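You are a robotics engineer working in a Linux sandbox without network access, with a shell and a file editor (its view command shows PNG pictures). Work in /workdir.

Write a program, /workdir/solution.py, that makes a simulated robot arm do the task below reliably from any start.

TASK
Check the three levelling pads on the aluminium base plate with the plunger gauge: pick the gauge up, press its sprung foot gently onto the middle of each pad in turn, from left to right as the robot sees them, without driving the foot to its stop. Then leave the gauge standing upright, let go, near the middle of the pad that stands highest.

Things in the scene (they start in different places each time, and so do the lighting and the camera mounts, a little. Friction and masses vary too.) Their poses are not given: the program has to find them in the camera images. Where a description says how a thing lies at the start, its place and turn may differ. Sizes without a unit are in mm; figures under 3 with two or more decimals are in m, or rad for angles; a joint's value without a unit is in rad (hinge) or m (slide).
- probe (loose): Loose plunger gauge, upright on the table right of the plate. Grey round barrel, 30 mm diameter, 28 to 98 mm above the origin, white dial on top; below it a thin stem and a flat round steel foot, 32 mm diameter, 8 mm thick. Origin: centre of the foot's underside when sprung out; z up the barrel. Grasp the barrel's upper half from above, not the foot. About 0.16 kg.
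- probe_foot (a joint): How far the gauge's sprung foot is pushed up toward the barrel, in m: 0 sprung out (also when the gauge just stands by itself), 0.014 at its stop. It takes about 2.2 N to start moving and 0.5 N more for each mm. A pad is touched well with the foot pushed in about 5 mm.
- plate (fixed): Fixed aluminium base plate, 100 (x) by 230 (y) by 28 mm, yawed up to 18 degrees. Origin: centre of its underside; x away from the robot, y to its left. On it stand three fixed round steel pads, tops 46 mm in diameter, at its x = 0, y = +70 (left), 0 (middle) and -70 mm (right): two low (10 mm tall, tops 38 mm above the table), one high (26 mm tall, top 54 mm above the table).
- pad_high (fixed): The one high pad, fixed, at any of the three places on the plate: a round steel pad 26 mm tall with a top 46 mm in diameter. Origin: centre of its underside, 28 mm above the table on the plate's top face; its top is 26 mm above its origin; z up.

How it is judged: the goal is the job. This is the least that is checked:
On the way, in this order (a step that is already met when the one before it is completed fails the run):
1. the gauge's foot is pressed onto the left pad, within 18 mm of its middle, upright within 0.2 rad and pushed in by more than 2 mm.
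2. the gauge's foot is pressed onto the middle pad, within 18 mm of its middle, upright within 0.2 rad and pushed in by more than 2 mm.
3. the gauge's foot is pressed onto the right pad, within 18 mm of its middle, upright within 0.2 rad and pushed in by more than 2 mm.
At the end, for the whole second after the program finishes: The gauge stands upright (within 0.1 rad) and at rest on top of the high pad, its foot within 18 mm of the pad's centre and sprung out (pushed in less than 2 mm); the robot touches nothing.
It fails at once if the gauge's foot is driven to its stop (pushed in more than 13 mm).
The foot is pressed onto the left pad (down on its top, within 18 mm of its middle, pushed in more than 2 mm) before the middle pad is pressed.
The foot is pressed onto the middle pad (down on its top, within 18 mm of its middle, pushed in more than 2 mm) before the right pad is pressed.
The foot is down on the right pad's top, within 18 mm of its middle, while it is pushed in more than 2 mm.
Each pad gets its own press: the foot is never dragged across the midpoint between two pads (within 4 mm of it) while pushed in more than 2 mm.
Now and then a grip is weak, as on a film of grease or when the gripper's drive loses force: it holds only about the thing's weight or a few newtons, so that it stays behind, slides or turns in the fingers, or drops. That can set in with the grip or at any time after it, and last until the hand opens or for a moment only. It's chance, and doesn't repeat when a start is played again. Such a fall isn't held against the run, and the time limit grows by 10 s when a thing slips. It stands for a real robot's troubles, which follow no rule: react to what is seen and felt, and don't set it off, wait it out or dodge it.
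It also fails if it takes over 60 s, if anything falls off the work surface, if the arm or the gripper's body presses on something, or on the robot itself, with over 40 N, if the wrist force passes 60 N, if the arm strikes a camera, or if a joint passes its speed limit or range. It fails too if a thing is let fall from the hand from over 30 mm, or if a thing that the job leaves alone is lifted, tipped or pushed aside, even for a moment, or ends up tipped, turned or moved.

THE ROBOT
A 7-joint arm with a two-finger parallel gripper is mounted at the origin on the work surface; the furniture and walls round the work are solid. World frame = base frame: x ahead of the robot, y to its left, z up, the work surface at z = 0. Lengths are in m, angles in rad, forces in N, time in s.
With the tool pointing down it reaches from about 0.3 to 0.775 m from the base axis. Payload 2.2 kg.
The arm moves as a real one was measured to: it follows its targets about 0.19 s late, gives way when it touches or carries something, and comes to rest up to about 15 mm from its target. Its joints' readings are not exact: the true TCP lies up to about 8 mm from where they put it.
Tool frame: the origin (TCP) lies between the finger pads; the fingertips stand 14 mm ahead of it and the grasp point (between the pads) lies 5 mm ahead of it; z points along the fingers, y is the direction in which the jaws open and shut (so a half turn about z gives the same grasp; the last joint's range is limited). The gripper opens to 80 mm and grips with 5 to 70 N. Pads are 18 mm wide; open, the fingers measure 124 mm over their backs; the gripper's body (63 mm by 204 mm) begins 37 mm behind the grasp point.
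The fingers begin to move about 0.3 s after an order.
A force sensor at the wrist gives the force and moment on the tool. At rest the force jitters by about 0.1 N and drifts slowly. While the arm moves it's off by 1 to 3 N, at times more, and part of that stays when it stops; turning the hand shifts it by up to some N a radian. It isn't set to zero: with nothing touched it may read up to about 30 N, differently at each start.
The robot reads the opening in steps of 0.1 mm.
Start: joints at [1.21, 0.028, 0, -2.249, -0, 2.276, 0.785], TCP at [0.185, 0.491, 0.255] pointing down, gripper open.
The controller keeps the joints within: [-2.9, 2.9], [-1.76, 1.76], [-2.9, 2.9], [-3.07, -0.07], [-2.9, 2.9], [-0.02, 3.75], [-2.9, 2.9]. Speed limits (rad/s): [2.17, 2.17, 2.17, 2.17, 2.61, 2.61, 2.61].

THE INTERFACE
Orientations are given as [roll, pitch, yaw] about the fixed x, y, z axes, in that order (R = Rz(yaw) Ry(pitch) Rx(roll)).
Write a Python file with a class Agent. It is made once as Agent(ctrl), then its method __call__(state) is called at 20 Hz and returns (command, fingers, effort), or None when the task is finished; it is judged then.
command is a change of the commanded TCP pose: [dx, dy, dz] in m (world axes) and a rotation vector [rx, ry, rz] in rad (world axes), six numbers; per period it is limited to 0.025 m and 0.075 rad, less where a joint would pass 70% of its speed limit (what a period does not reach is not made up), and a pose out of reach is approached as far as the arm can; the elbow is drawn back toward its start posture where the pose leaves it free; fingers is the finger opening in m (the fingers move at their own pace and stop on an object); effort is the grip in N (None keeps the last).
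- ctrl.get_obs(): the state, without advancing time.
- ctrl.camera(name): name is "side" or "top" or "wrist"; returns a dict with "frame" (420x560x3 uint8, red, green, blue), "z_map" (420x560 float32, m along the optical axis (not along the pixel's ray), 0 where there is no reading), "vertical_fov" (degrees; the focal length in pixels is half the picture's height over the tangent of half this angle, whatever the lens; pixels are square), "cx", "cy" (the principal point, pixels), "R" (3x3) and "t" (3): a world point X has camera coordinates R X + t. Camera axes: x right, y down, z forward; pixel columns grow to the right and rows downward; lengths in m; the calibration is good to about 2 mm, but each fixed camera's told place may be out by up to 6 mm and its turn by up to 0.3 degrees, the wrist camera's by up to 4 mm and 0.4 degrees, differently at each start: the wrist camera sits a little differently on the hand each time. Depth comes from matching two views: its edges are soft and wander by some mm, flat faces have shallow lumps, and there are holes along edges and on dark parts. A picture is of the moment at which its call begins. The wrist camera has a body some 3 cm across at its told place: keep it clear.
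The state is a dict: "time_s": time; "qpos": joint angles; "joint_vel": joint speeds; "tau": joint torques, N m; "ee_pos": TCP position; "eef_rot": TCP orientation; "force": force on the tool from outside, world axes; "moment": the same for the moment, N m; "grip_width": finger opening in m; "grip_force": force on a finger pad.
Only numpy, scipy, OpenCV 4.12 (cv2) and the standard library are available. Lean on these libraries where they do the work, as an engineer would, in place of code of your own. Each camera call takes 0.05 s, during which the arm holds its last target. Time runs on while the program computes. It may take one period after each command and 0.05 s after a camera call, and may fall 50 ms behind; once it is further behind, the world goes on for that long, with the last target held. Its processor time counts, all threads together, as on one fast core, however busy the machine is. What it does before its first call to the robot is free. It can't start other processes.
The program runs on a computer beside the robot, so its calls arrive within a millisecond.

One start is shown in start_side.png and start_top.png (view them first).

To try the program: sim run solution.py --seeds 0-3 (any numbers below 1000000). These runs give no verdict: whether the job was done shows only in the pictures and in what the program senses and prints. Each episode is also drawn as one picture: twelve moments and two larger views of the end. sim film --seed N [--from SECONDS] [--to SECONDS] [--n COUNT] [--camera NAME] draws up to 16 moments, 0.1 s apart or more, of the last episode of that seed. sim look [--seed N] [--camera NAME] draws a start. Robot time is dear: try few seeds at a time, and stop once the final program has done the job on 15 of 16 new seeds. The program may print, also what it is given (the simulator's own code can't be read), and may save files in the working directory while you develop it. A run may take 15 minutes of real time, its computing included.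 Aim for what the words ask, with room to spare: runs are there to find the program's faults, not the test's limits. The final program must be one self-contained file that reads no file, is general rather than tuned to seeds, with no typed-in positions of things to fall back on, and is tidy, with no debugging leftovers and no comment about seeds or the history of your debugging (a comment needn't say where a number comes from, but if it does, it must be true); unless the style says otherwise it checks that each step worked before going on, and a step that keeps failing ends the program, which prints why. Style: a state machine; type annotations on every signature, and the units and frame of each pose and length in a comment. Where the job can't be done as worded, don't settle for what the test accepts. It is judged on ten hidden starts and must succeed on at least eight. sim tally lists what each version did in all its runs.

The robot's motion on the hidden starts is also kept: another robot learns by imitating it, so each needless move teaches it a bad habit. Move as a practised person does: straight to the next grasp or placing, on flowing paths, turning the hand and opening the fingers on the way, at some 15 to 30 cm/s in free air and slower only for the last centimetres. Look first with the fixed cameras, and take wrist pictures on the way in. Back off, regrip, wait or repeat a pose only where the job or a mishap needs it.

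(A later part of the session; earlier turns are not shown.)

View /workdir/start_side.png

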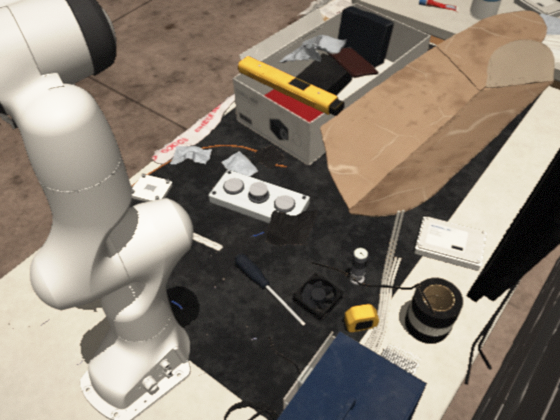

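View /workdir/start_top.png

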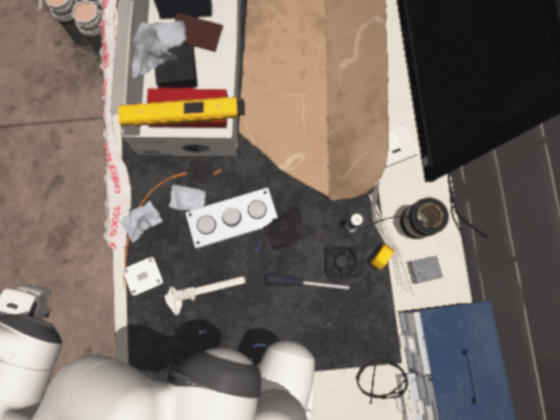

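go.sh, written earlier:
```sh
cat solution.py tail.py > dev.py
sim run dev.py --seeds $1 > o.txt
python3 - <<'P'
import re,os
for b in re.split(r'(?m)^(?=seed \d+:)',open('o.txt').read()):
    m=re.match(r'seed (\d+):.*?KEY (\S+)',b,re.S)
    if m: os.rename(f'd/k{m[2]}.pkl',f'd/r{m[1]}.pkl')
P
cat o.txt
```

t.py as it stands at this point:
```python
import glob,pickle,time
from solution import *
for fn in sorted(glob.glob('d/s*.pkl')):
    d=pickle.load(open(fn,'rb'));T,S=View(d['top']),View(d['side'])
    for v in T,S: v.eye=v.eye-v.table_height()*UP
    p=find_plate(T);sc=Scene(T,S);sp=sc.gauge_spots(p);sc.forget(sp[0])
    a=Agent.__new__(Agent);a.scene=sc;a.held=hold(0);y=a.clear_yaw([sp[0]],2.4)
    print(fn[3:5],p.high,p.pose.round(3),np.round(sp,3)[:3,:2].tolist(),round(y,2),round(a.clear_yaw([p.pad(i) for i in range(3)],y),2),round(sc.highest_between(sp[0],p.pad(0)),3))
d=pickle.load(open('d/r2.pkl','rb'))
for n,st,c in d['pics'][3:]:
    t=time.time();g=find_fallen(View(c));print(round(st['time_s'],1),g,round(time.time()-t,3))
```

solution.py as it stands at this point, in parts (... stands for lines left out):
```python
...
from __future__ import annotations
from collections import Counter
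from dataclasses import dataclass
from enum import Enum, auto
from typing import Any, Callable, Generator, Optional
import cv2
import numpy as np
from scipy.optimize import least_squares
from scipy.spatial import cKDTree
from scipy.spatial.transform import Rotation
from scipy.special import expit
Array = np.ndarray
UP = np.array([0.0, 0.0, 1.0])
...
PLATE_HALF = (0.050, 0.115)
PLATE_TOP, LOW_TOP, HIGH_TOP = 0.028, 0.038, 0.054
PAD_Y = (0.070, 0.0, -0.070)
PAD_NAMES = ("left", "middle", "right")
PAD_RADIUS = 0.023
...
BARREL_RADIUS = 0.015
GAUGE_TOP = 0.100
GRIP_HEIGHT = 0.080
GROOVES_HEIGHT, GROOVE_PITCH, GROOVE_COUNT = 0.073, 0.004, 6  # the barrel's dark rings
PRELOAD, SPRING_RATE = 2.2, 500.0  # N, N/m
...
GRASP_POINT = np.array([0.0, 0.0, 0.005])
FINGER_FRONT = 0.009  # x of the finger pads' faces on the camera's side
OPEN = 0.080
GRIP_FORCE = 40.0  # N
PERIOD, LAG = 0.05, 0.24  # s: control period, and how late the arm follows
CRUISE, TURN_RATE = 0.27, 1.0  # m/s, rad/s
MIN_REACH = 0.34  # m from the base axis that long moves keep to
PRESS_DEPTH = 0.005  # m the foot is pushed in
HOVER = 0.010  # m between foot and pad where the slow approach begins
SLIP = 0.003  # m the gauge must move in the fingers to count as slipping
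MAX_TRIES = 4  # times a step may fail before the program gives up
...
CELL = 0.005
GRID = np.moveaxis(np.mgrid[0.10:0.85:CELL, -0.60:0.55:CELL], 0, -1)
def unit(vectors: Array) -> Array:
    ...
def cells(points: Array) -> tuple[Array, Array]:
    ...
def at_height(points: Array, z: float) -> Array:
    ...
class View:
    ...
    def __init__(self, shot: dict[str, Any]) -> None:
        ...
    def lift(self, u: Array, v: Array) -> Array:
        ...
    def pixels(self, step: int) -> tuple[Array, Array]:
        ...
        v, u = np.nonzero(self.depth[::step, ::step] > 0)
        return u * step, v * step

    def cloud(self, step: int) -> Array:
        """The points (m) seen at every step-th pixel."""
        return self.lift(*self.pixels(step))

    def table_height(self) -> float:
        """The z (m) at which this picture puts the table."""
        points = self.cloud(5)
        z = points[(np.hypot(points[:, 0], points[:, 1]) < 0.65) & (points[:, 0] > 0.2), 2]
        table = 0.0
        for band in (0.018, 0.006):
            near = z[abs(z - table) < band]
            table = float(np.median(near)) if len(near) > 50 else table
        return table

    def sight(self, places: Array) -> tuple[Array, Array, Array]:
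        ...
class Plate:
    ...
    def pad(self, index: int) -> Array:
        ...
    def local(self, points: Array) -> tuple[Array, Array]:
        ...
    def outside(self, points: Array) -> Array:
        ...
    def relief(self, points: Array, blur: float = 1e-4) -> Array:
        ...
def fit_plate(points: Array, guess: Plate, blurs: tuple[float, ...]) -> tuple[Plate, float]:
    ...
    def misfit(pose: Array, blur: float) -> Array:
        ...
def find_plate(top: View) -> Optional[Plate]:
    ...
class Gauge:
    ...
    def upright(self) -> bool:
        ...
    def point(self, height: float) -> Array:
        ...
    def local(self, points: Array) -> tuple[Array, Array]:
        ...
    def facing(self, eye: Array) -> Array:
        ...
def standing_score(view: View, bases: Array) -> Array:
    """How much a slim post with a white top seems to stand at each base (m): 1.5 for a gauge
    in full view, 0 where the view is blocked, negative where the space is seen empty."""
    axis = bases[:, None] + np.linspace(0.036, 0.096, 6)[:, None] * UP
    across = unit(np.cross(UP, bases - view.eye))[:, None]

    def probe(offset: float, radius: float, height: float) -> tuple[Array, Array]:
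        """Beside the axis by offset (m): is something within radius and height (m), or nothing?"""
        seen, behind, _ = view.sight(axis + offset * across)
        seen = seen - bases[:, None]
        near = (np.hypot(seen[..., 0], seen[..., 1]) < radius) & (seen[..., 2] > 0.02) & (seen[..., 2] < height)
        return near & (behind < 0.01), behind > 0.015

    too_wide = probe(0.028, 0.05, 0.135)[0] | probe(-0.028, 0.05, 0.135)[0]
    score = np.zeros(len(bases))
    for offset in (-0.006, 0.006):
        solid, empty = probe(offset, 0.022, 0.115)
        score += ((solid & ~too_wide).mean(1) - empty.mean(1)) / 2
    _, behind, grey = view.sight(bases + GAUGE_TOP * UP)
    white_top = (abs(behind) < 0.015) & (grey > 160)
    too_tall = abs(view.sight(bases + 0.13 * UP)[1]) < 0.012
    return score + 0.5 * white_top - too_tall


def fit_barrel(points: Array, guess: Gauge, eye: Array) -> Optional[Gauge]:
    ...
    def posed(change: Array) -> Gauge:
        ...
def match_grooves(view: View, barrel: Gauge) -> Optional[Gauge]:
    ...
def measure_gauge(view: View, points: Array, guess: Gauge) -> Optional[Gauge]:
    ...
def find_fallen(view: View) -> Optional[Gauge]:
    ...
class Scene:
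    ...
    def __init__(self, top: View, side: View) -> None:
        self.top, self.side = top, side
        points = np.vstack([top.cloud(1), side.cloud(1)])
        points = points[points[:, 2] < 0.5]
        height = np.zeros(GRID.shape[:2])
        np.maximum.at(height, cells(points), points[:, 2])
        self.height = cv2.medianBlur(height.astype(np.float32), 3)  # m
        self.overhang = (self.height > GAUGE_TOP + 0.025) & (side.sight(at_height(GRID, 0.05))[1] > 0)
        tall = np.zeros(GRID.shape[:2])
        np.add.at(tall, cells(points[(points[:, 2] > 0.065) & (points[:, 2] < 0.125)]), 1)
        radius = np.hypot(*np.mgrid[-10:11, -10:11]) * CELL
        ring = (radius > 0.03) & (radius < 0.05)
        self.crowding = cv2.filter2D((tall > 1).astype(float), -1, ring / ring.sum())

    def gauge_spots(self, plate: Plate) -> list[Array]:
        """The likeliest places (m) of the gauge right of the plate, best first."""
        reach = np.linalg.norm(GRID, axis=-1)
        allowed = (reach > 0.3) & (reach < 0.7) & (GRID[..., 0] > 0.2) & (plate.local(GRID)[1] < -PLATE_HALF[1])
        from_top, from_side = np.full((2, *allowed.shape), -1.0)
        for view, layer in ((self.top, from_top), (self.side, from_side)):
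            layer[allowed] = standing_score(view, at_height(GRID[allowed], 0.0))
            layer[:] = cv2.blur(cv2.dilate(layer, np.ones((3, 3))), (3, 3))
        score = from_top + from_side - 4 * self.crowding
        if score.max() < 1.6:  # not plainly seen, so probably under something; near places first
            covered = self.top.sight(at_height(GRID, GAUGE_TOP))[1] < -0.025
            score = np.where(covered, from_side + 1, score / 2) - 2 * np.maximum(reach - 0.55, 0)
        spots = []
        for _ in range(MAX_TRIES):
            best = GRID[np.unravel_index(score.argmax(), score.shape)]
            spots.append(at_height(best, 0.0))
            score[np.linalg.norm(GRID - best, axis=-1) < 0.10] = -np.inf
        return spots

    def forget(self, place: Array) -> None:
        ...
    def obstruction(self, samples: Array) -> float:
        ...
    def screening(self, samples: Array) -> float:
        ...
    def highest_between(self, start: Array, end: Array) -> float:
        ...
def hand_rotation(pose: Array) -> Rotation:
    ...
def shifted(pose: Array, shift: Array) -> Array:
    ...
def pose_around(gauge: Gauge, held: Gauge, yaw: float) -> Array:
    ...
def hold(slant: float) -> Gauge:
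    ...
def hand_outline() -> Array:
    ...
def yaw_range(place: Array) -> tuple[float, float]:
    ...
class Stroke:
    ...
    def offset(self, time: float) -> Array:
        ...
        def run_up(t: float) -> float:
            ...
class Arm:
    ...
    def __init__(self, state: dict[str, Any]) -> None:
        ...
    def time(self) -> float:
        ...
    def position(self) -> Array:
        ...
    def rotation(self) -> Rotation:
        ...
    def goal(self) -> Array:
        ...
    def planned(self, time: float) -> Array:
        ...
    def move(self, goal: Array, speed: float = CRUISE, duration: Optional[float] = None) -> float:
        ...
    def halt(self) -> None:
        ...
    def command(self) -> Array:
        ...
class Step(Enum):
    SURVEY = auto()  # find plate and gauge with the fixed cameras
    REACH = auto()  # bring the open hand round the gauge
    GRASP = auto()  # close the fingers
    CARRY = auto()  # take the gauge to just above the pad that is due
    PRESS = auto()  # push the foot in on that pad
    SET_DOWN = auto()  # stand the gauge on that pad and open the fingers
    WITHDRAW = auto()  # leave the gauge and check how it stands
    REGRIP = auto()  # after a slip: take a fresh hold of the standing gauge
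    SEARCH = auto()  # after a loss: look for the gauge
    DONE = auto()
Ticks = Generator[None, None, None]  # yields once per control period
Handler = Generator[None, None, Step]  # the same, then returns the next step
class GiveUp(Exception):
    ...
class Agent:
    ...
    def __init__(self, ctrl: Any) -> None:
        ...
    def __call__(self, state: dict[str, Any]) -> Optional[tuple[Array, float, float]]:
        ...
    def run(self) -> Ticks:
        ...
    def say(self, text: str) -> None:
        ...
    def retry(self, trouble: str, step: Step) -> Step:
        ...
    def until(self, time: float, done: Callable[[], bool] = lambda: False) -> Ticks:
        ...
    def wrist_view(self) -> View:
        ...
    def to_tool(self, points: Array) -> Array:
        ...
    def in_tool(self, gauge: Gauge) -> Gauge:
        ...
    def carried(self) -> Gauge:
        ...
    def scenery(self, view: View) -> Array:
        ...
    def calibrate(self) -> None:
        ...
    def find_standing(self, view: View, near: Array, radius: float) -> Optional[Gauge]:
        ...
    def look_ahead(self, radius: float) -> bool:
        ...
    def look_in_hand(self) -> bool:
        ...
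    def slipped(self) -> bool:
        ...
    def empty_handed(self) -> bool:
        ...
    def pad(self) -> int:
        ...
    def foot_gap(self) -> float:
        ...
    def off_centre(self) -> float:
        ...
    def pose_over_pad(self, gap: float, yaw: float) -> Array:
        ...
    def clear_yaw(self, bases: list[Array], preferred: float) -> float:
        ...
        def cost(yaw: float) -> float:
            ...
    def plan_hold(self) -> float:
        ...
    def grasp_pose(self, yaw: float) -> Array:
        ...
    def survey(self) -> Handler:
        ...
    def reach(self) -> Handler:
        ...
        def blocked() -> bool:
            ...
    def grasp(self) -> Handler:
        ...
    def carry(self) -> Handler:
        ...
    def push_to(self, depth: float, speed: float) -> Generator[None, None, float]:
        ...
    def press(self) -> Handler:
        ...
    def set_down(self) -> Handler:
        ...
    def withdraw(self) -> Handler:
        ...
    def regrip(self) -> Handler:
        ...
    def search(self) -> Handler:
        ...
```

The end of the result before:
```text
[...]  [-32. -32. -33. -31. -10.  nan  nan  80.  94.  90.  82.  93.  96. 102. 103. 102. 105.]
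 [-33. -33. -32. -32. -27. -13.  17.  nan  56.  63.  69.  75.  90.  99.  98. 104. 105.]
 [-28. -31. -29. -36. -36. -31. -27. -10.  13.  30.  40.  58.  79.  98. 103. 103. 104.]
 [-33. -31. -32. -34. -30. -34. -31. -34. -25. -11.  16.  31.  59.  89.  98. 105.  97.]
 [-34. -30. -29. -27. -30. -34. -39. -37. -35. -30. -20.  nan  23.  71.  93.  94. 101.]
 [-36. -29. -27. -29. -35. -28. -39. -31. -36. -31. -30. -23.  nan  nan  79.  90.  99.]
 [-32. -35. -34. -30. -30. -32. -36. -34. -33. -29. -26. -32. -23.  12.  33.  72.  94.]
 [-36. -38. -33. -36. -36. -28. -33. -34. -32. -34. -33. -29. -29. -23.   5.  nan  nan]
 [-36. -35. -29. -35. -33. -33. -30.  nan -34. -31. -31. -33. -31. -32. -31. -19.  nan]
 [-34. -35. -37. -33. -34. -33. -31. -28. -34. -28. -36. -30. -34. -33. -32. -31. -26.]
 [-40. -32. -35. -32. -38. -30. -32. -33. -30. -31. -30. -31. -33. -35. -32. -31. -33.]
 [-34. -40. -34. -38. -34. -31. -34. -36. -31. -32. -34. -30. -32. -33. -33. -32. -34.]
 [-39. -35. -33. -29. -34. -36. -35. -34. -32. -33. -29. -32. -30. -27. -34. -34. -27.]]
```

```bash
cd /workdir; cat > ed.py <<'E'
class Ed:
    def __enter__(s): s.s=open('solution.py').read(); return s
    def __call__(s,a,b):
        assert s.s.count(a)==1,(s.s.count(a),a)
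        s.s=s.s.replace(a,b)
    def __exit__(s,t,*a):
        if t is None: open('solution.py','w').write(s.s)
E
python3 - <<'E'
from ed import Ed
with Ed() as rep:
    rep('''    white_top = (abs(behind) < 0.015) & (grey > 160)
    too_tall = abs(view.sight(bases + 0.13 * UP)[1]) < 0.012
    return score + 0.5 * white_top - too_tall''','''    return score + 0.5 * ((abs(behind) < 0.015) & (grey > 160))''')
    rep('''        allowed = (reach > 0.3) & (reach < 0.7) & (GRID[..., 0] > 0.2) & (plate.local(GRID)[1] < -PLATE_HALF[1])
''','''        headroom = cv2.dilate(self.height, np.ones((25, 25))) < 0.26  # nothing tall where the hand would be
        allowed = (reach > 0.3) & (reach < 0.7) & (plate.local(GRID)[1] < -PLATE_HALF[1]) & headroom
''')
    rep('''        if score.max() < 1.6:''','''        self.dbg=score.max()
        if score.max() < 1.6:''')
    rep('''            spots.append(at_height(best, 0.0))''','''            spots.append(at_height(best, score.max()))''')
E
sed -i 's/np.round(sp,3)\[:3,:2\].tolist()/round(sc.dbg,2),np.round(sp,3)[:3].tolist()/' t.py; python3 t.py | head -24
```

```text
00 1 [ 0.429  0.176 -0.211 -0.001] 0.67 [[0.5, -0.125, 1.667], [0.15, -0.48, 1.333], [0.465, -0.27, 1.25]] 2.4 2.4 0.057
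01 0 [ 0.506  0.095  0.282 -0.002] 2.65 [[0.33, -0.325, 2.648], [0.445, -0.285, 0.713], [0.14, -0.32, 0.521]] 2.4 2.4 0.089
02 1 [ 0.54   0.211 -0.166  0.001] 2.96 [[0.395, -0.18, 2.963], [0.625, 0.075, 1.479], [0.16, -0.475, 0.417]] 2.4 2.4 0.091
03 2 [ 0.459  0.109  0.103 -0.002] 2.67 [[0.45, -0.16, 2.667], [0.145, -0.335, 0.646], [0.155, -0.485, 0.472]] 2.4 2.4 0.09
04 0 [ 0.467  0.249 -0.158 -0.001] 2.96 [[0.365, -0.32, 2.958], [0.615, 0.07, 1.044], [0.14, -0.33, 0.667]] 2.4 2.4 0.089
05 1 [ 0.505  0.094 -0.077 -0.   ] 2.58 [[0.48, -0.12, 2.581], [0.14, -0.33, 0.667], [0.34, -0.43, 0.352]] 2.4 2.4 0.058
06 1 [ 0.444  0.193 -0.009 -0.001] 1.31 [[0.475, -0.23, 2.417], [0.625, 0.07, 1.842], [0.16, -0.48, 1.25]] 2.4 2.4 0.08
07 2 [ 0.452  0.056 -0.107 -0.   ] 2.84 [[0.425, -0.175, 2.836], [0.15, -0.33, 0.715], [0.155, -0.43, 0.375]] 2.4 2.4 0.089
08 1 [ 0.454  0.081  0.174 -0.   ] 2.57 [[0.415, -0.285, 2.569], [0.14, -0.33, 0.583], [0.145, -0.5, 0.5]] 2.4 2.4 0.089
09 0 [ 0.432  0.094  0.182 -0.001] 2.63 [[0.445, -0.22, 2.632], [0.14, -0.33, 0.521], [0.16, -0.475, 0.285]] 2.4 2.4 0.086
10 1 [ 0.444  0.059 -0.154 -0.   ] 2.96 [[0.405, -0.225, 2.958], [0.13, -0.33, 0.562], [0.155, -0.465, 0.333]] 2.4 2.4 0.086
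11 2 [ 0.47   0.085 -0.211 -0.002] 2.64 [[0.465, -0.135, 2.639], [0.125, -0.33, 0.701], [0.145, -0.43, 0.458]] 2.4 2.4 0.069
12 0 [ 0.422  0.093 -0.124 -0.   ] 0.68 [[0.49, -0.27, 1.814], [0.515, -0.13, 1.083], [0.155, -0.475, 1.028]] 2.4 2.4 0.078
13 0 [ 0.538  0.064 -0.073 -0.   ] 2.81 [[0.41, -0.17, 2.81], [0.15, -0.325, 0.688], [0.445, -0.29, 0.486]] 2.4 2.4 0.091
14 1 [ 0.482  0.2    0.238 -0.001] 0.99 [[0.625, 0.07, 1.842], [0.51, -0.185, 1.417], [0.445, -0.285, 1.231]] 2.4 2.4 0.075
15 1 [ 0.455  0.211 -0.181  0.   ] 2.61 [[0.405, -0.24, 2.606], [0.145, -0.325, 0.396], [0.155, -0.475, 0.347]] 2.4 2.4 0.089
16 0 [ 0.526  0.03  -0.046 -0.001] 2.27 [[0.44, -0.265, 2.266], [0.14, -0.335, 0.667], [0.155, -0.485, 0.537]] 2.4 2.4 0.054
17 2 [ 0.481  0.236  0.004 -0.001] 2.94 [[0.32, -0.305, 2.944], [0.615, 0.07, 0.685], [0.125, -0.33, 0.479]] 2.4 2.4 0.086
18 2 [ 0.475  0.255 -0.136  0.   ] 2.98 [[0.405, -0.235, 2.979], [0.615, 0.075, 1.275], [0.135, -0.325, 0.292]] 2.4 2.4 0.09
19 0 [ 0.424  0.259 -0.187 -0.   ] 2.82 [[0.425, -0.195, 2.817], [0.62, 0.075, 0.998], [0.14, -0.32, 0.542]] 2.4 2.4 0.089
20 1 [ 0.432  0.142  0.058 -0.003] 2.96 [[0.405, -0.195, 2.958], [0.45, -0.295, 0.998], [0.145, -0.34, 0.75]] 2.4 2.4 0.088
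21 2 [ 0.523  0.167 -0.17   0.   ] 2.71 [[0.41, -0.2, 2.713], [0.15, -0.325, 0.583], [0.455, -0.29, 0.475]] 2.4 2.4 0.09
22 1 [ 0.477  0.014  0.127 -0.001] 3.0 [[0.405, -0.21, 3.0], [0.14, -0.335, 0.396], [0.15, -0.44, 0.292]] 2.4 2.4 0.092
23 2 [ 0.516  0.084 -0.14  -0.001] 2.92 [[0.42, -0.155, 2.917], [0.445, -0.29, 0.389], [0.345, -0.435, 0.347]] 2.4 2.4 0.089
```

```bash
cd /workdir; python3 - <<'E'
from ed import Ed
with Ed() as rep:
    rep('''    def table_height(''','''    def surfaces(self) -> Array:
        """All points seen (m) but for those that soft depth edges leave hanging in the air."""
        u, v = self.pixels(1)
        spread = cv2.morphologyEx(cv2.medianBlur(self.depth, 3), cv2.MORPH_GRADIENT, np.ones((3, 3)))
        return self.lift(u, v)[spread[v, u] < 0.025]

    def table_height(''')
    rep("np.vstack([top.cloud(1), side.cloud(1)])","np.vstack([top.surfaces(), side.surfaces()])")
    rep('''        allowed = (reach > 0.3) & (reach < 0.7) & (plate.local(GRID)[1] < -PLATE_HALF[1]) & headroom
''','''        in_front = (reach > 0.3) & (reach < 0.7) & (GRID[..., 0] > 0.2)
        allowed = in_front & headroom & (plate.local(GRID)[1] < -PLATE_HALF[1])
''')
    rep("score = np.where(covered, from_side + 1, score / 2) - 2 * np.maximum(reach - 0.55, 0)","score = from_side + covered - 4 * self.crowding - 5 * np.maximum(reach - 0.55, 0)")
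E
sed -i 's/y=a.clear_yaw(\[sp\[0\]\]/y=a.clear_yaw([sp[0]*[1,1,0]]/' t.py; python3 t.py | head -24
```

```text
00 1 [ 0.429  0.176 -0.211 -0.001] 0.96 [[0.5, -0.125, 1.625], [0.465, -0.27, 1.229], [0.56, -0.23, 0.806]] 3.1 3.1 0.057
01 0 [ 0.506  0.095  0.282 -0.002] 2.65 [[0.33, -0.325, 2.648], [0.445, -0.285, 0.713], [0.52, -0.17, 0.516]] 2.4 2.4 0.089
02 1 [ 0.54   0.211 -0.166  0.001] 3.0 [[0.39, -0.18, 3.0], [0.625, 0.075, 1.667], [0.345, -0.425, 0.692]] 2.5 2.5 0.091
03 2 [ 0.459  0.109  0.103 -0.002] 2.96 [[0.45, -0.16, 2.958], [0.345, -0.43, 0.373], [0.45, -0.29, 0.259]] 2.7 2.7 0.09
04 0 [ 0.467  0.249 -0.158 -0.001] 2.96 [[0.36, -0.32, 2.961], [0.615, 0.07, 1.315], [0.335, -0.43, 0.78]] 1.4 1.4 0.091
05 1 [ 0.505  0.094 -0.077 -0.   ] 2.75 [[0.48, -0.12, 2.748], [0.34, -0.43, 0.644], [0.43, -0.29, 0.324]] 2.9 2.9 0.058
06 1 [ 0.444  0.193 -0.009 -0.001] 1.42 [[0.48, -0.225, 2.417], [0.625, 0.07, 1.147], [0.54, -0.12, 1.047]] 2.7 2.7 0.056
07 2 [ 0.452  0.056 -0.107 -0.   ] 2.98 [[0.425, -0.175, 2.981], [0.34, -0.43, 0.563], [0.44, -0.29, 0.287]] 2.8 2.8 0.089
08 1 [ 0.454  0.081  0.174 -0.   ] 2.66 [[0.42, -0.285, 2.655], [0.665, -0.19, 0.111], [0.34, -0.435, 0.106]] 2.7 2.7 0.089
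09 0 [ 0.432  0.094  0.182 -0.001] 2.75 [[0.445, -0.225, 2.75], [0.365, -0.375, 0.317], [0.415, -0.075, 0.229]] 2.7 2.7 0.086
10 1 [ 0.444  0.059 -0.154 -0.   ] 3.0 [[0.405, -0.225, 3.0], [0.37, -0.445, 0.299], [0.41, -0.075, 0.095]] 2.8 2.8 0.086
11 2 [ 0.47   0.085 -0.211 -0.002] 2.85 [[0.465, -0.135, 2.847], [0.34, -0.43, 0.704], [0.475, -0.27, 0.312]] 3.0 3.0 0.057
12 0 [ 0.422  0.093 -0.124 -0.   ] 0.83 [[0.49, -0.27, 1.703], [0.525, -0.16, 1.0], [0.56, -0.065, 0.859]] 2.6 2.6 0.077
13 0 [ 0.538  0.064 -0.073 -0.   ] 2.94 [[0.41, -0.17, 2.935], [0.43, -0.415, 0.757], [0.445, -0.29, 0.528]] 2.8 2.8 0.091
14 1 [ 0.482  0.2    0.238 -0.001] 1.17 [[0.51, -0.185, 1.417], [0.445, -0.285, 1.231], [0.625, 0.07, 1.168]] 3.0 3.0 0.058
15 1 [ 0.455  0.211 -0.181  0.   ] 2.65 [[0.405, -0.24, 2.648], [0.425, -0.405, 0.384], [0.615, 0.06, 0.208]] 2.7 2.7 0.089
16 0 [ 0.526  0.03  -0.046 -0.001] 2.47 [[0.44, -0.265, 2.475], [0.415, -0.085, 0.463], [0.34, -0.43, 0.238]] 2.7 2.5 0.054
17 2 [ 0.481  0.236  0.004 -0.001] 2.94 [[0.32, -0.305, 2.944], [0.615, 0.07, 0.998], [0.335, -0.43, 0.41]] 2.4 2.4 0.086
18 2 [ 0.475  0.255 -0.136  0.   ] 2.98 [[0.405, -0.235, 2.979], [0.615, 0.075, 1.525], [0.42, -0.075, 0.227]] 2.8 2.8 0.09
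19 0 [ 0.424  0.259 -0.187 -0.   ] 2.95 [[0.43, -0.195, 2.954], [0.62, 0.075, 1.331], [0.345, -0.425, 0.419]] 2.7 2.7 0.089
20 1 [ 0.432  0.142  0.058 -0.003] 3.0 [[0.405, -0.195, 3.0], [0.45, -0.295, 1.019], [0.42, -0.085, 0.644]] 2.6 2.6 0.088
21 2 [ 0.523  0.167 -0.17   0.   ] 2.8 [[0.41, -0.2, 2.796], [0.455, -0.29, 0.516], [0.415, -0.075, 0.308]] 2.7 2.7 0.09
22 1 [ 0.477  0.014  0.127 -0.001] 3.0 [[0.405, -0.21, 3.0], [0.36, -0.38, 0.308], [0.625, -0.25, 0.083]] 2.8 2.8 0.092
23 2 [ 0.516  0.084 -0.14  -0.001] 2.98 [[0.42, -0.155, 2.979], [0.345, -0.435, 0.556], [0.43, -0.295, 0.47]] 2.4 2.4 0.089
```

```bash
cd /workdir; python3 - <<'E'
from ed import Ed
with Ed() as rep:
    rep('''        self.dbg=score.max()
        if score.max() < 1.6:''','''        if score.max() < 2.0:''')
    rep("at_height(best, score.max())","at_height(best, 0.0)")
E
sed -i 's/round(sc.dbg,2),//' t.py; bash go.sh 0,4,12
```

```text
seed 0: ran (19.87 s, 0.23 s of it while the program computed)
  peaks (forces smoothed over 0.04 s; joint_speed as a share of its limit): {'wrist_N': 4.04, 'joint_speed': 0.64}
  printed:
      0.0 s  SURVEY
      0.4 s  REACH
          ahead 3.07 False [ 495. -130.    0.] [0. 0. 1.]
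          ahead 3.22 False [ 495. -130.    0.] [0. 0. 1.]
          ahead 3.37 True [ 514.5 -135.2    3.3] [0. 0. 1.]
          ahead 4.22 True [ 514.7 -133.5    3.2] [0. 0. 1.]
          ahead 4.62 True [ 515.  -132.7    3. ] [0. 0. 1.]
      4.6 s  GRASP
          hand 5.52 True [ 1.1 -0.4 81.5] [ 0.01  0.   -1.  ] plate [ 4.297e+02  1.759e+02 -2.070e+02 -4.000e-01] gap -34.3 g 29.4 28 yaw 2.80
      5.5 s  CARRY
          hand 5.97 True [ 1.1 -0.5 81.5] [ 0.01  0.   -1.  ] plate [ 4.297e+02  1.759e+02 -2.070e+02 -4.000e-01] gap -24.1 g 29.3 40 yaw 2.80
          hand 6.57 True [ 1.1 -0.4 81.7] [ 0.01  0.   -1.  ] plate [ 4.297e+02  1.759e+02 -2.070e+02 -4.000e-01] gap 37.1 g 29.3 40 yaw 2.80
          hand 7.17 True [ 1.1 -0.2 81.7] [ 0.01  0.   -1.  ] plate [ 432.2  170.  -235.6    1.7] gap 34.3 g 29.3 40 yaw 2.80
          hand 7.67 True [ 1.1 -0.4 81.7] [ 0.01  0.   -1.  ] plate [ 428.9  171.1 -213.4    3.3] gap 37.1 g 29.3 40 yaw 2.80
          hand 8.17 True [ 0.8 -0.5 81.7] [ 0.01  0.01 -1.  ] plate [ 428.5  172.  -210.8    3.6] gap 22.1 g 29.3 40 yaw 2.80
      8.2 s  PRESS
          hand 9.82 True [ 1.2 -0.8 81.5] [ 0.01  0.01 -1.  ] plate [ 427.9  172.5 -209.9    3.4] gap -4.5 g 29.3 40 yaw 2.80
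      9.8 s  left pad checked: foot in 4.5 mm, 4.5 N, 1.7 mm from the middle
      9.8 s  CARRY
          hand 10.27 True [ 1.  -0.4 81.7] [ 0.01  0.   -1.  ] plate [ 428.1  172.  -209.6    3.6] gap -11.6 g 29.3 40 yaw 2.80
          hand 10.62 True [ 1.  -0.6 81.5] [ 0.01  0.01 -1.  ] plate [ 428.3  171.4 -212.1    3.5] gap 16.4 g 29.3 40 yaw 2.80
          hand 11.02 True [ 0.8 -0.4 81.7] [ 0.01  0.   -1.  ] plate [ 429.2  171.1 -215.8    3.1] gap 11.0 g 29.3 40 yaw 2.80
     11.0 s  PRESS
          hand 12.42 True [ 0.7 -0.7 81.5] [ 0.01  0.01 -1.  ] plate [ 428.8  172.3 -215.7    2.9] gap -4.5 g 29.3 40 yaw 2.80
     12.4 s  middle pad checked: foot in 4.5 mm, 4.9 N, 1.1 mm from the middle
     12.4 s  CARRY
          hand 12.87 True [ 1.1 -0.5 81.5] [ 0.01  0.   -1.  ] plate [ 429.   171.8 -217.5    3.1] gap 18.9 g 29.3 40 yaw 2.80
          hand 13.22 True [ 1.  -0.6 81.7] [ 0.01  0.01 -1.  ] plate [ 429.1  170.9 -215.2    3. ] gap 33.4 g 29.3 40 yaw 2.80
          hand 13.72 True [ 0.9 -0.5 81.5] [ 0.01  0.01 -1.  ] plate [ 429.8  170.1 -218.     2.2] gap 21.2 g 29.3 40 yaw 2.80
     13.7 s  PRESS
          hand 15.12 True [ 1.1 -0.9 81.5] [ 0.01  0.01 -1.  ] plate [ 429.3  171.  -218.     2.2] gap -4.9 g 29.3 40 yaw 2.80
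     15.1 s  right pad checked: foot in 4.9 mm, 4.6 N, 1.5 mm from the middle
     15.1 s  CARRY
          hand 15.57 True [ 1.  -0.5 81.5] [ 0.01  0.01 -1.  ] plate [ 429.7  171.1 -219.     2.4] gap -11.9 g 29.3 40 yaw 2.80
          hand 15.92 True [ 1.  -0.5 81.5] [ 0.01  0.01 -1.  ] plate [ 429.6  170.2 -216.9    2.2] gap 19.6 g 29.3 40 yaw 2.80
          hand 16.32 True [ 1.1 -0.9 81.7] [ 0.01  0.01 -1.  ] plate [ 429.1  171.7 -214.6    3.1] gap 19.7 g 29.3 40 yaw 2.80
     16.3 s  SET_DOWN
     17.6 s  WITHDRAW
     18.5 s  done: the gauge stands on the middle pad, 1.4 mm from the middle
    KEY 5.9350
seed 4: stopped at 38.80 s: the program stopped with an error, or used up its computing time (38.8 s, 0.15 s of it while the program computed)
  peaks (forces smoothed over 0.04 s; joint_speed as a share of its limit): {'wrist_N': 3.03, 'joint_speed': 0.5}
  printed:
    Traceback (most recent call last):
      File "/workdir/dev.py", line 978, in __call__
        _pk.dump(dict(log=s._log,pics=s._c.pics,mount=s.mount_error,plate=(s.plate.pose,s.plate.high)),open(f'd/k{k}.pkl','wb'))
        ~~~~~~~~^^^^^^^^^^^^^^^^^^^^^^^^^^^^^^^^^^^^^^^^^^^^^^^^^^^^^^^^^^^^^^^^^^^^^^^^^^^^^^^^^^^^^^^^^^^^^^^^^^^^^^^^^^^^^^^^
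    OSError: [Errno 27] File too large
      0.0 s  SURVEY
      0.3 s  REACH
          ahead 3.50 True [ 3.653e+02 -3.265e+02 -1.000e-01] [0. 0. 1.]
          ahead 4.30 True [ 366.7 -325.7   -1.4] [0. 0. 1.]
          ahead 4.70 True [ 367.3 -325.4   -1.6] [0. 0. 1.]
      4.8 s  GRASP
          hand 5.65 True [ 1.5  0.4 81.5] [ 0.02 -0.01 -1.  ] plate [ 466.7  246.9 -166.2   -1.7] gap -54.1 g 29.4 30 yaw 1.50
      5.7 s  CARRY
          hand 6.40 True [ 1.5 -0.2 81.5] [ 0.02  0.   -1.  ] plate [ 466.7  246.9 -166.2   -1.7] gap -2.5 g 29.3 40 yaw 1.50
          hand 7.00 True [ 1.4 -0.4 81.5] [ 0.02  0.   -1.  ] plate [ 466.7  246.9 -166.2   -1.7] gap 53.8 g 29.3 40 yaw 1.50
          hand 7.60 True [ 1.4 -0.4 81.5] [ 0.02  0.   -1.  ] plate [ 466.7  246.9 -166.2   -1.7] gap 54.7 g 29.3 40 yaw 1.50
          hand 8.20 True [ 1.3 -0.1 81.5] [ 0.02 -0.   -1.  ] plate [ 466.7  246.9 -166.2   -1.7] gap 59.4 g 29.3 40 yaw 1.50
          hand 8.80 True [ 1.3 -0.6 81.5] [ 0.02  0.01 -1.  ] plate [ 477.5  239.9 -182.    -1. ] gap 63.7 g 29.3 40 yaw 1.50
          hand 9.10 True [ 1.4 -0.5 81.5] [ 0.02  0.   -1.  ] plate [ 4.769e+02  2.401e+02 -1.737e+02  1.000e-01] gap 61.6 g 29.3 40 yaw 1.50
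          hand 9.80 True [ 1.3 -0.5 81.5] [ 0.02  0.01 -1.  ] plate [ 475.5  240.5 -190.     0.6] gap 15.9 g 29.3 40 yaw 1.50
      9.8 s  PRESS
          hand 10.95 True [ 0.9 -0.6 81.5] [ 0.02  0.   -1.  ] plate [ 474.8  241.2 -188.     0.7] gap -4.4 g 29.3 40 yaw 1.50
     10.9 s  left pad checked: foot in 4.4 mm, 3.6 N, 3.2 mm from the middle
     10.9 s  CARRY
          hand 11.40 True [ 1.2 -0.5 81.5] [ 0.02  0.01 -1.  ] plate [ 475.2  241.3 -190.6    1. ] gap 19.2 g 29.3 40 yaw 1.50
          hand 11.75 True [ 1.3 -0.2 81.5] [ 0.02  0.   -1.  ] plate [ 475.6  240.9 -183.7    0.7] gap 32.2 g 29.3 40 yaw 1.50
          hand 12.25 True [ 1.2 -0.6 81.5] [ 0.02  0.01 -1.  ] plate [ 477.   240.7 -173.1   -0.8] gap 19.7 g 29.3 40 yaw 1.50
     12.2 s  PRESS
          hand 13.75 True [ 0.9 -0.6 81.5] [ 0.02  0.01 -1.  ] plate [ 476.7  241.  -164.8   -1. ] gap -4.6 g 29.3 40 yaw 1.50
     13.8 s  middle pad checked: foot in 4.6 mm, 4.3 N, 1.2 mm from the middle
     13.8 s  CARRY
          hand 14.20 True [ 1.2 -0.3 81.2] [ 0.02  0.   -1.  ] plate [ 476.4  241.4 -165.1   -0.9] gap 3.3 g 29.3 40 yaw 1.50
          hand 14.55 True [ 1.4 -0.4 81.5] [ 0.02  0.   -1.  ] plate [ 476.5  240.4 -175.9   -0.8] gap 18.3 g 29.3 40 yaw 1.50
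          hand 14.95 True [ 1.1 -0.4 81.5] [ 0.02  0.   -1.  ] plate [ 477.8  239.9 -196.7   -1.3] gap 12.2 g 29.3 40 yaw 1.50
     14.9 s  PRESS
          hand 16.50 True [ 0.8 -0.4 81.5] [ 0.02  0.   -1.  ] plate [ 477.4  240.9 -180.6   -1.4] gap -4.8 g 29.3 40 yaw 1.50
     16.5 s  right pad checked: foot in 4.8 mm, 4.5 N, 2.8 mm from the middle
     16.5 s  CARRY
          hand 16.95 True [ 1.3 -0.4 81.5] [ 0.02  0.   -1.  ] plate [ 477.8  240.8 -181.5   -1.2] gap -12.2 g 29.3 40 yaw 1.50
          hand 17.55 True [ 1.3 -0.4 81.5] [ 0.02  0.   -1.  ] plate [ 477.2  240.5 -178.1   -0.9] gap 26.4 g 29.3 40 yaw 1.50
          hand 17.75 True [ 1.3 -0.5 81.5] [ 0.02  0.   -1.  ] plate [ 4.763e+02  2.411e+02 -1.743e+02 -4.000e-01] gap 28.9 g 29.3 40 yaw 1.50
          hand 18.15 True [ 1.2 -0.8 81.5] [ 0.02  0.01 -1.  ] plate [ 474.5  241.1 -190.1    1.1] gap 16.8 g 29.3 40 yaw 1.50
     18.1 s  SET_DOWN
     19.4 s  WITHDRAW
     20.3 s  the gauge is not standing where it was left
     20.3 s  SEARCH
          ahead 20.35 True [486.4 308.4  52.4] [0. 0. 1.]
     20.4 s  REACH
          ahead 21.50 True [486.4 307.5  53.2] [0. 0. 1.]
          ahead 22.25 True [486.7 307.7  53. ] [0. 0. 1.]
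          ahead 22.65 True [486.4 308.7  52.3] [0. 0. 1.]
     23.1 s  GRASP
          hand 24.00 True [ 0.6 -0.  85.3] [ 0.02 -0.   -1.  ] plate [ 4.759e+02  2.410e+02 -1.685e+02  2.000e-01] gap -1.9 g 29.4 28 yaw 2.40
     24.0 s  CARRY
          hand 24.50 True [ 0.5 -0.3 85.3] [ 0.02  0.   -1.  ] plate [ 4.764e+02  2.409e+02 -1.715e+02  2.000e-01] gap 5.8 g 29.3 40 yaw 2.40
          hand 24.60 True [ 0.5 -0.3 85.3] [ 0.02  0.   -1.  ] plate [ 4.762e+02  2.410e+02 -1.718e+02  2.000e-01] gap 9.5 g 29.3 40 yaw 2.40
          hand 25.00 True [ 0.4 -0.4 85.3] [ 0.02  0.   -1.  ] plate [ 4.764e+02  2.407e+02 -1.689e+02  3.000e-01] gap 10.6 g 29.3 40 yaw 2.40
     25.0 s  SET_DOWN
     26.2 s  WITHDRAW
     27.1 s  the gauge is not standing where it was left
     27.1 s  SEARCH
          ahead 27.10 True [486.8 308.9  55.8] [0. 0. 1.]
     27.1 s  REACH
          ahead 27.35 True [486.7 308.8  55.7] [0. 0. 1.]
          ahead 28.10 True [486.4 308.8  52.8] [0. 0. 1.]
          ahead 28.50 True [486.2 309.7  52.4] [0. 0. 1.]
     29.0 s  GRASP
          hand 29.85 True [-0.9 -0.8 85.3] [ 0.02  0.01 -1.  ] plate [ 4.760e+02  2.410e+02 -1.714e+02  3.000e-01] gap -1.9 g 29.4 28 yaw 2.40
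     29.9 s  CARRY
          hand 30.35 True [-0.8 -0.5 85.3] [ 0.02  0.   -1.  ] plate [ 4.761e+02  2.409e+02 -1.728e+02  4.000e-01] gap 5.8 g 29.3 38 yaw 2.40
          hand 30.45 True [-0.9 -0.8 85.3] [ 0.02  0.01 -1.  ] plate [ 4.760e+02  2.411e+02 -1.747e+02  3.000e-01] gap 9.6 g 29.3 38 yaw 2.40
          hand 30.85 True [-1.  -0.7 85.3] [ 0.02  0.01 -1.  ] plate [ 4.764e+02  2.409e+02 -1.690e+02  3.000e-01] gap 11.0 g 29.3 38 yaw 2.40
     30.9 s  SET_DOWN
     32.0 s  WITHDRAW
     32.9 s  the gauge is not standing where it was left
     32.9 s  SEARCH
          ahead 32.95 True [488.1 307.   55.8] [0. 0. 1.]
     33.0 s  REACH
          ahead 33.20 True [488.1 307.1  55.7] [0. 0. 1.]
          ahead 33.95 True [488.2 306.9  53. ] [0. 0. 1.]
          ahead 34.35 True [487.8 307.8  52.7] [0. 0. 1.]
     34.9 s  GRASP
          hand 35.70 True [-0.3 -0.4 85.5] [ 0.02  0.   -1.  ] plate [ 4.760e+02  2.410e+02 -1.765e+02  3.000e-01] gap -1.8 g 29.4 28 yaw 2.40
     35.7 s  CARRY
          hand 36.20 True [-0.4 -0.5 85.5] [ 0.02  0.   -1.  ] plate [ 4.764e+02  2.410e+02 -1.745e+02  3.000e-01] gap 5.8 g 29.3 40 yaw 2.40
          hand 36.30 True [-0.5 -0.3 85.5] [ 0.02  0.   -1.  ] plate [ 4.762e+02  2.410e+02 -1.687e+02  3.000e-01] gap 9.6 g 29.3 40 yaw 2.40
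          hand 36.70 True [-0.5 -0.3 85.5] [ 0.02  0.   -1.  ] plate [ 4.762e+02  2.407e+02 -1.708e+02  4.000e-01] gap 10.7 g 29.3 40 yaw 2.40
     36.7 s  SET_DOWN
     37.9 s  WITHDRAW
     38.8 s  giving up: the gauge is not standing where it was left, 4 times
    KEY 13.4250
seed 12: stopped at 31.16 s: the program stopped with an error, or used up its computing time (31.16 s, 0.11 s of it while the program computed)
  peaks (forces smoothed over 0.04 s; joint_speed as a share of its limit): {'wrist_N': 3.48, 'joint_speed': 0.7}
  printed:
    Traceback (most recent call last):
      File "/workdir/dev.py", line 978, in __call__
        _pk.dump(dict(log=s._log,pics=s._c.pics,mount=s.mount_error,plate=(s.plate.pose,s.plate.high)),open(f'd/k{k}.pkl','wb'))
        ~~~~~~~~^^^^^^^^^^^^^^^^^^^^^^^^^^^^^^^^^^^^^^^^^^^^^^^^^^^^^^^^^^^^^^^^^^^^^^^^^^^^^^^^^^^^^^^^^^^^^^^^^^^^^^^^^^^^^^^^
    OSError: [Errno 27] File too large
      0.0 s  SURVEY
      0.3 s  REACH
          ahead 3.46 True [ 490.8 -277.7    5.5] [0. 0. 1.]
          ahead 4.21 True [ 492.2 -275.6    4.5] [0. 0. 1.]
          ahead 4.61 True [ 492.8 -274.7    4.4] [0. 0. 1.]
      5.0 s  GRASP
          hand 5.81 True [ 1.6  0.2 81. ] [ 0. -0. -1.] plate [ 4.216e+02  9.020e+01 -1.307e+02 -3.000e-01] gap -49.5 g 29.4 28 yaw 2.80
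      5.8 s  CARRY
          hand 6.36 True [ 1.6  0.2 81. ] [ 0.01 -0.   -1.  ] plate [ 4.216e+02  9.020e+01 -1.307e+02 -3.000e-01] gap -27.4 g 29.3 40 yaw 2.80
          hand 6.96 False [ 1.6  0.2 81. ] [ 0.01 -0.   -1.  ] plate [ 4.216e+02  9.020e+01 -1.307e+02 -3.000e-01] gap 36.4 g 29.3 40 yaw 2.80
          hand 7.56 True [ 1.5  0.2 80.8] [ 0.01 -0.   -1.  ] plate [ 4.216e+02  9.020e+01 -1.307e+02 -3.000e-01] gap 35.6 g 29.3 40 yaw 2.80
          hand 8.16 True [ 1.6  0.1 80.8] [ 0. -0. -1.] plate [ 425.1   83.9 -138.6    4.1] gap 34.1 g 29.3 40 yaw 2.80
          hand 8.26 True [ 1.5 -0.1 81. ] [ 0.01 -0.   -1.  ] plate [ 424.8   83.8 -139.4    4.5] gap 33.6 g 29.3 40 yaw 2.80
          hand 8.76 True [ 1.8 -0.1 81. ] [ 0. -0. -1.] plate [ 424.4   85.  -132.7    4.7] gap 23.6 g 29.3 40 yaw 2.80
      8.8 s  PRESS
          hand 10.11 True [ 1.9  0.1 80.8] [ 0. -0. -1.] plate [ 423.9   85.6 -132.2    4.4] gap -4.4 g 29.3 40 yaw 2.80
     10.1 s  left pad checked: foot in 4.4 mm, 4.6 N, 1.6 mm from the middle
     10.1 s  CARRY
          hand 10.56 True [ 1.7 -0.2 80.8] [ 0.  0. -1.] plate [ 424.    85.3 -132.5    4.5] gap 18.9 g 29.3 40 yaw 2.80
          hand 10.91 True [ 1.6  0.1 81. ] [ 0.01 -0.   -1.  ] plate [ 424.3   85.3 -137.6    4.5] gap 33.3 g 29.3 40 yaw 2.80
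          hand 11.41 True [ 1.6 -0.1 81. ] [ 0.01 -0.   -1.  ] plate [ 425.2   84.9 -135.3    4. ] gap 20.9 g 29.3 40 yaw 2.80
     11.4 s  PRESS
          hand 12.81 True [ 1.6 -0.  80.8] [ 0.01 -0.   -1.  ] plate [ 424.7   85.6 -136.4    3.8] gap -4.6 g 29.3 40 yaw 2.80
     12.8 s  middle pad checked: foot in 4.6 mm, 4.6 N, 0.9 mm from the middle
     12.8 s  CARRY
          hand 13.26 True [ 1.3  0.  80.7] [ 0.01 -0.   -1.  ] plate [ 424.8   85.5 -136.     3.9] gap 2.9 g 29.3 40 yaw 2.80
          hand 13.61 True [ 1.6  0.3 80.7] [ 0.01 -0.01 -1.  ] plate [ 424.8   84.5 -136.     3.9] gap 19.1 g 29.3 40 yaw 2.80
          hand 14.01 True [ 1.5  0.1 80.8] [ 0.01 -0.   -1.  ] plate [ 425.9   83.7 -141.     3.5] gap 13.7 g 29.3 40 yaw 2.80
     14.0 s  PRESS
          hand 15.36 True [ 1.7 -0.1 80.8] [ 0.  0. -1.] plate [ 425.3   82.1 -136.5    3.5] gap -4.9 g 29.3 40 yaw 2.80
     15.4 s  right pad checked: foot in 4.9 mm, 4.8 N, 4.0 mm from the middle
     15.4 s  CARRY
          hand 15.81 True [ 1.4  0.2 80.7] [ 0.01 -0.01 -1.  ] plate [ 425.7   83.1 -138.6    3.6] gap -12.3 g 29.3 40 yaw 2.80
          hand 16.41 True [ 1.4  0.2 80.7] [ 0.01 -0.   -1.  ] plate [ 425.3   83.3 -138.5    4. ] gap 22.6 g 29.3 40 yaw 2.80
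          hand 16.61 True [ 1.5  0.1 80.7] [ 0.01 -0.   -1.  ] plate [ 424.9   84.5 -137.     4.3] gap 25.8 g 29.3 40 yaw 2.80
          hand 17.01 True [ 1.5  0.2 80.7] [ 0.01 -0.01 -1.  ] plate [ 424.2   85.4 -137.7    4.6] gap 18.8 g 29.3 40 yaw 2.80
     17.0 s  SET_DOWN
     18.3 s  WITHDRAW
     19.2 s  the gauge is not standing where it was left
     19.2 s  SEARCH
          ahead 19.21 True [433.8 154.6  57. ] [0. 0. 1.]
     19.2 s  REACH
          ahead 19.76 True [433.4 154.2  57.6] [0. 0. 1.]
          ahead 20.51 True [433.4 154.4  57.8] [0. 0. 1.]
          ahead 20.91 True [433.5 155.3  57.3] [0. 0. 1.]
     21.3 s  GRASP
          hand 22.16 True [-0.1 -0.4 85.3] [ 0.01  0.   -1.  ] plate [ 423.5   84.9 -138.6    4.6] gap -1.4 g 29.4 30 yaw 2.40
     22.2 s  CARRY
          hand 22.66 True [-0.  -0.5 85.3] [ 0.01  0.01 -1.  ] plate [ 423.5   84.9 -140.1    4.6] gap 5.9 g 29.3 40 yaw 2.40
          hand 22.76 True [-0.1 -0.5 85.3] [ 0.02  0.01 -1.  ] plate [ 423.6   84.8 -134.8    4.7] gap 9.6 g 29.3 40 yaw 2.40
          hand 23.16 True [-0.  -0.5 85.3] [ 0.01  0.   -1.  ] plate [ 423.8   84.8 -135.2    4.7] gap 11.2 g 29.3 40 yaw 2.40
     23.2 s  SET_DOWN
     24.4 s  WITHDRAW
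     25.3 s  the gauge is not standing where it was left
     25.3 s  SEARCH
          ahead 25.31 True [430.3 151.   59.8] [0. 0. 1.]
     25.3 s  REACH
          ahead 25.56 True [430.3 150.9  57.2] [0. 0. 1.]
          ahead 26.36 True [429.8 150.8  57.7] [0. 0. 1.]
          ahead 26.76 True [430.1 151.8  57.2] [0. 0. 1.]
     27.2 s  GRASP
          hand 28.06 True [-0.3 -0.6 85.2] [ 0.01  0.01 -1.  ] plate [ 423.8   84.8 -135.1    4.6] gap -1.4 g 29.4 30 yaw 2.40
     28.1 s  CARRY
          hand 28.56 True [-0.3 -0.7 85.2] [ 0.01  0.01 -1.  ] plate [ 423.5   84.8 -140.2    4.7] gap 5.8 g 29.3 40 yaw 2.40
          hand 28.66 True [-0.1 -0.5 85.2] [ 0.01  0.   -1.  ] plate [ 423.5   84.6 -136.1    4.7] gap 9.5 g 29.3 40 yaw 2.40
          hand 29.06 True [-0.3 -0.5 85.2] [ 0.02  0.   -1.  ] plate [ 423.5   84.6 -140.6    4.7] gap 11.4 g 29.3 40 yaw 2.40
     29.1 s  SET_DOWN
     30.3 s  WITHDRAW
     31.1 s  done: the gauge stands on the left pad, 4.5 mm from the middle
    KEY 4.5867
seed 0 drawn, picture: /workdir/pics/film_29_0.png
seed 4 drawn, picture: /workdir/pics/film_29_4.png
seed 12 drawn, picture: /workdir/pics/film_29_12.png
3 run
```

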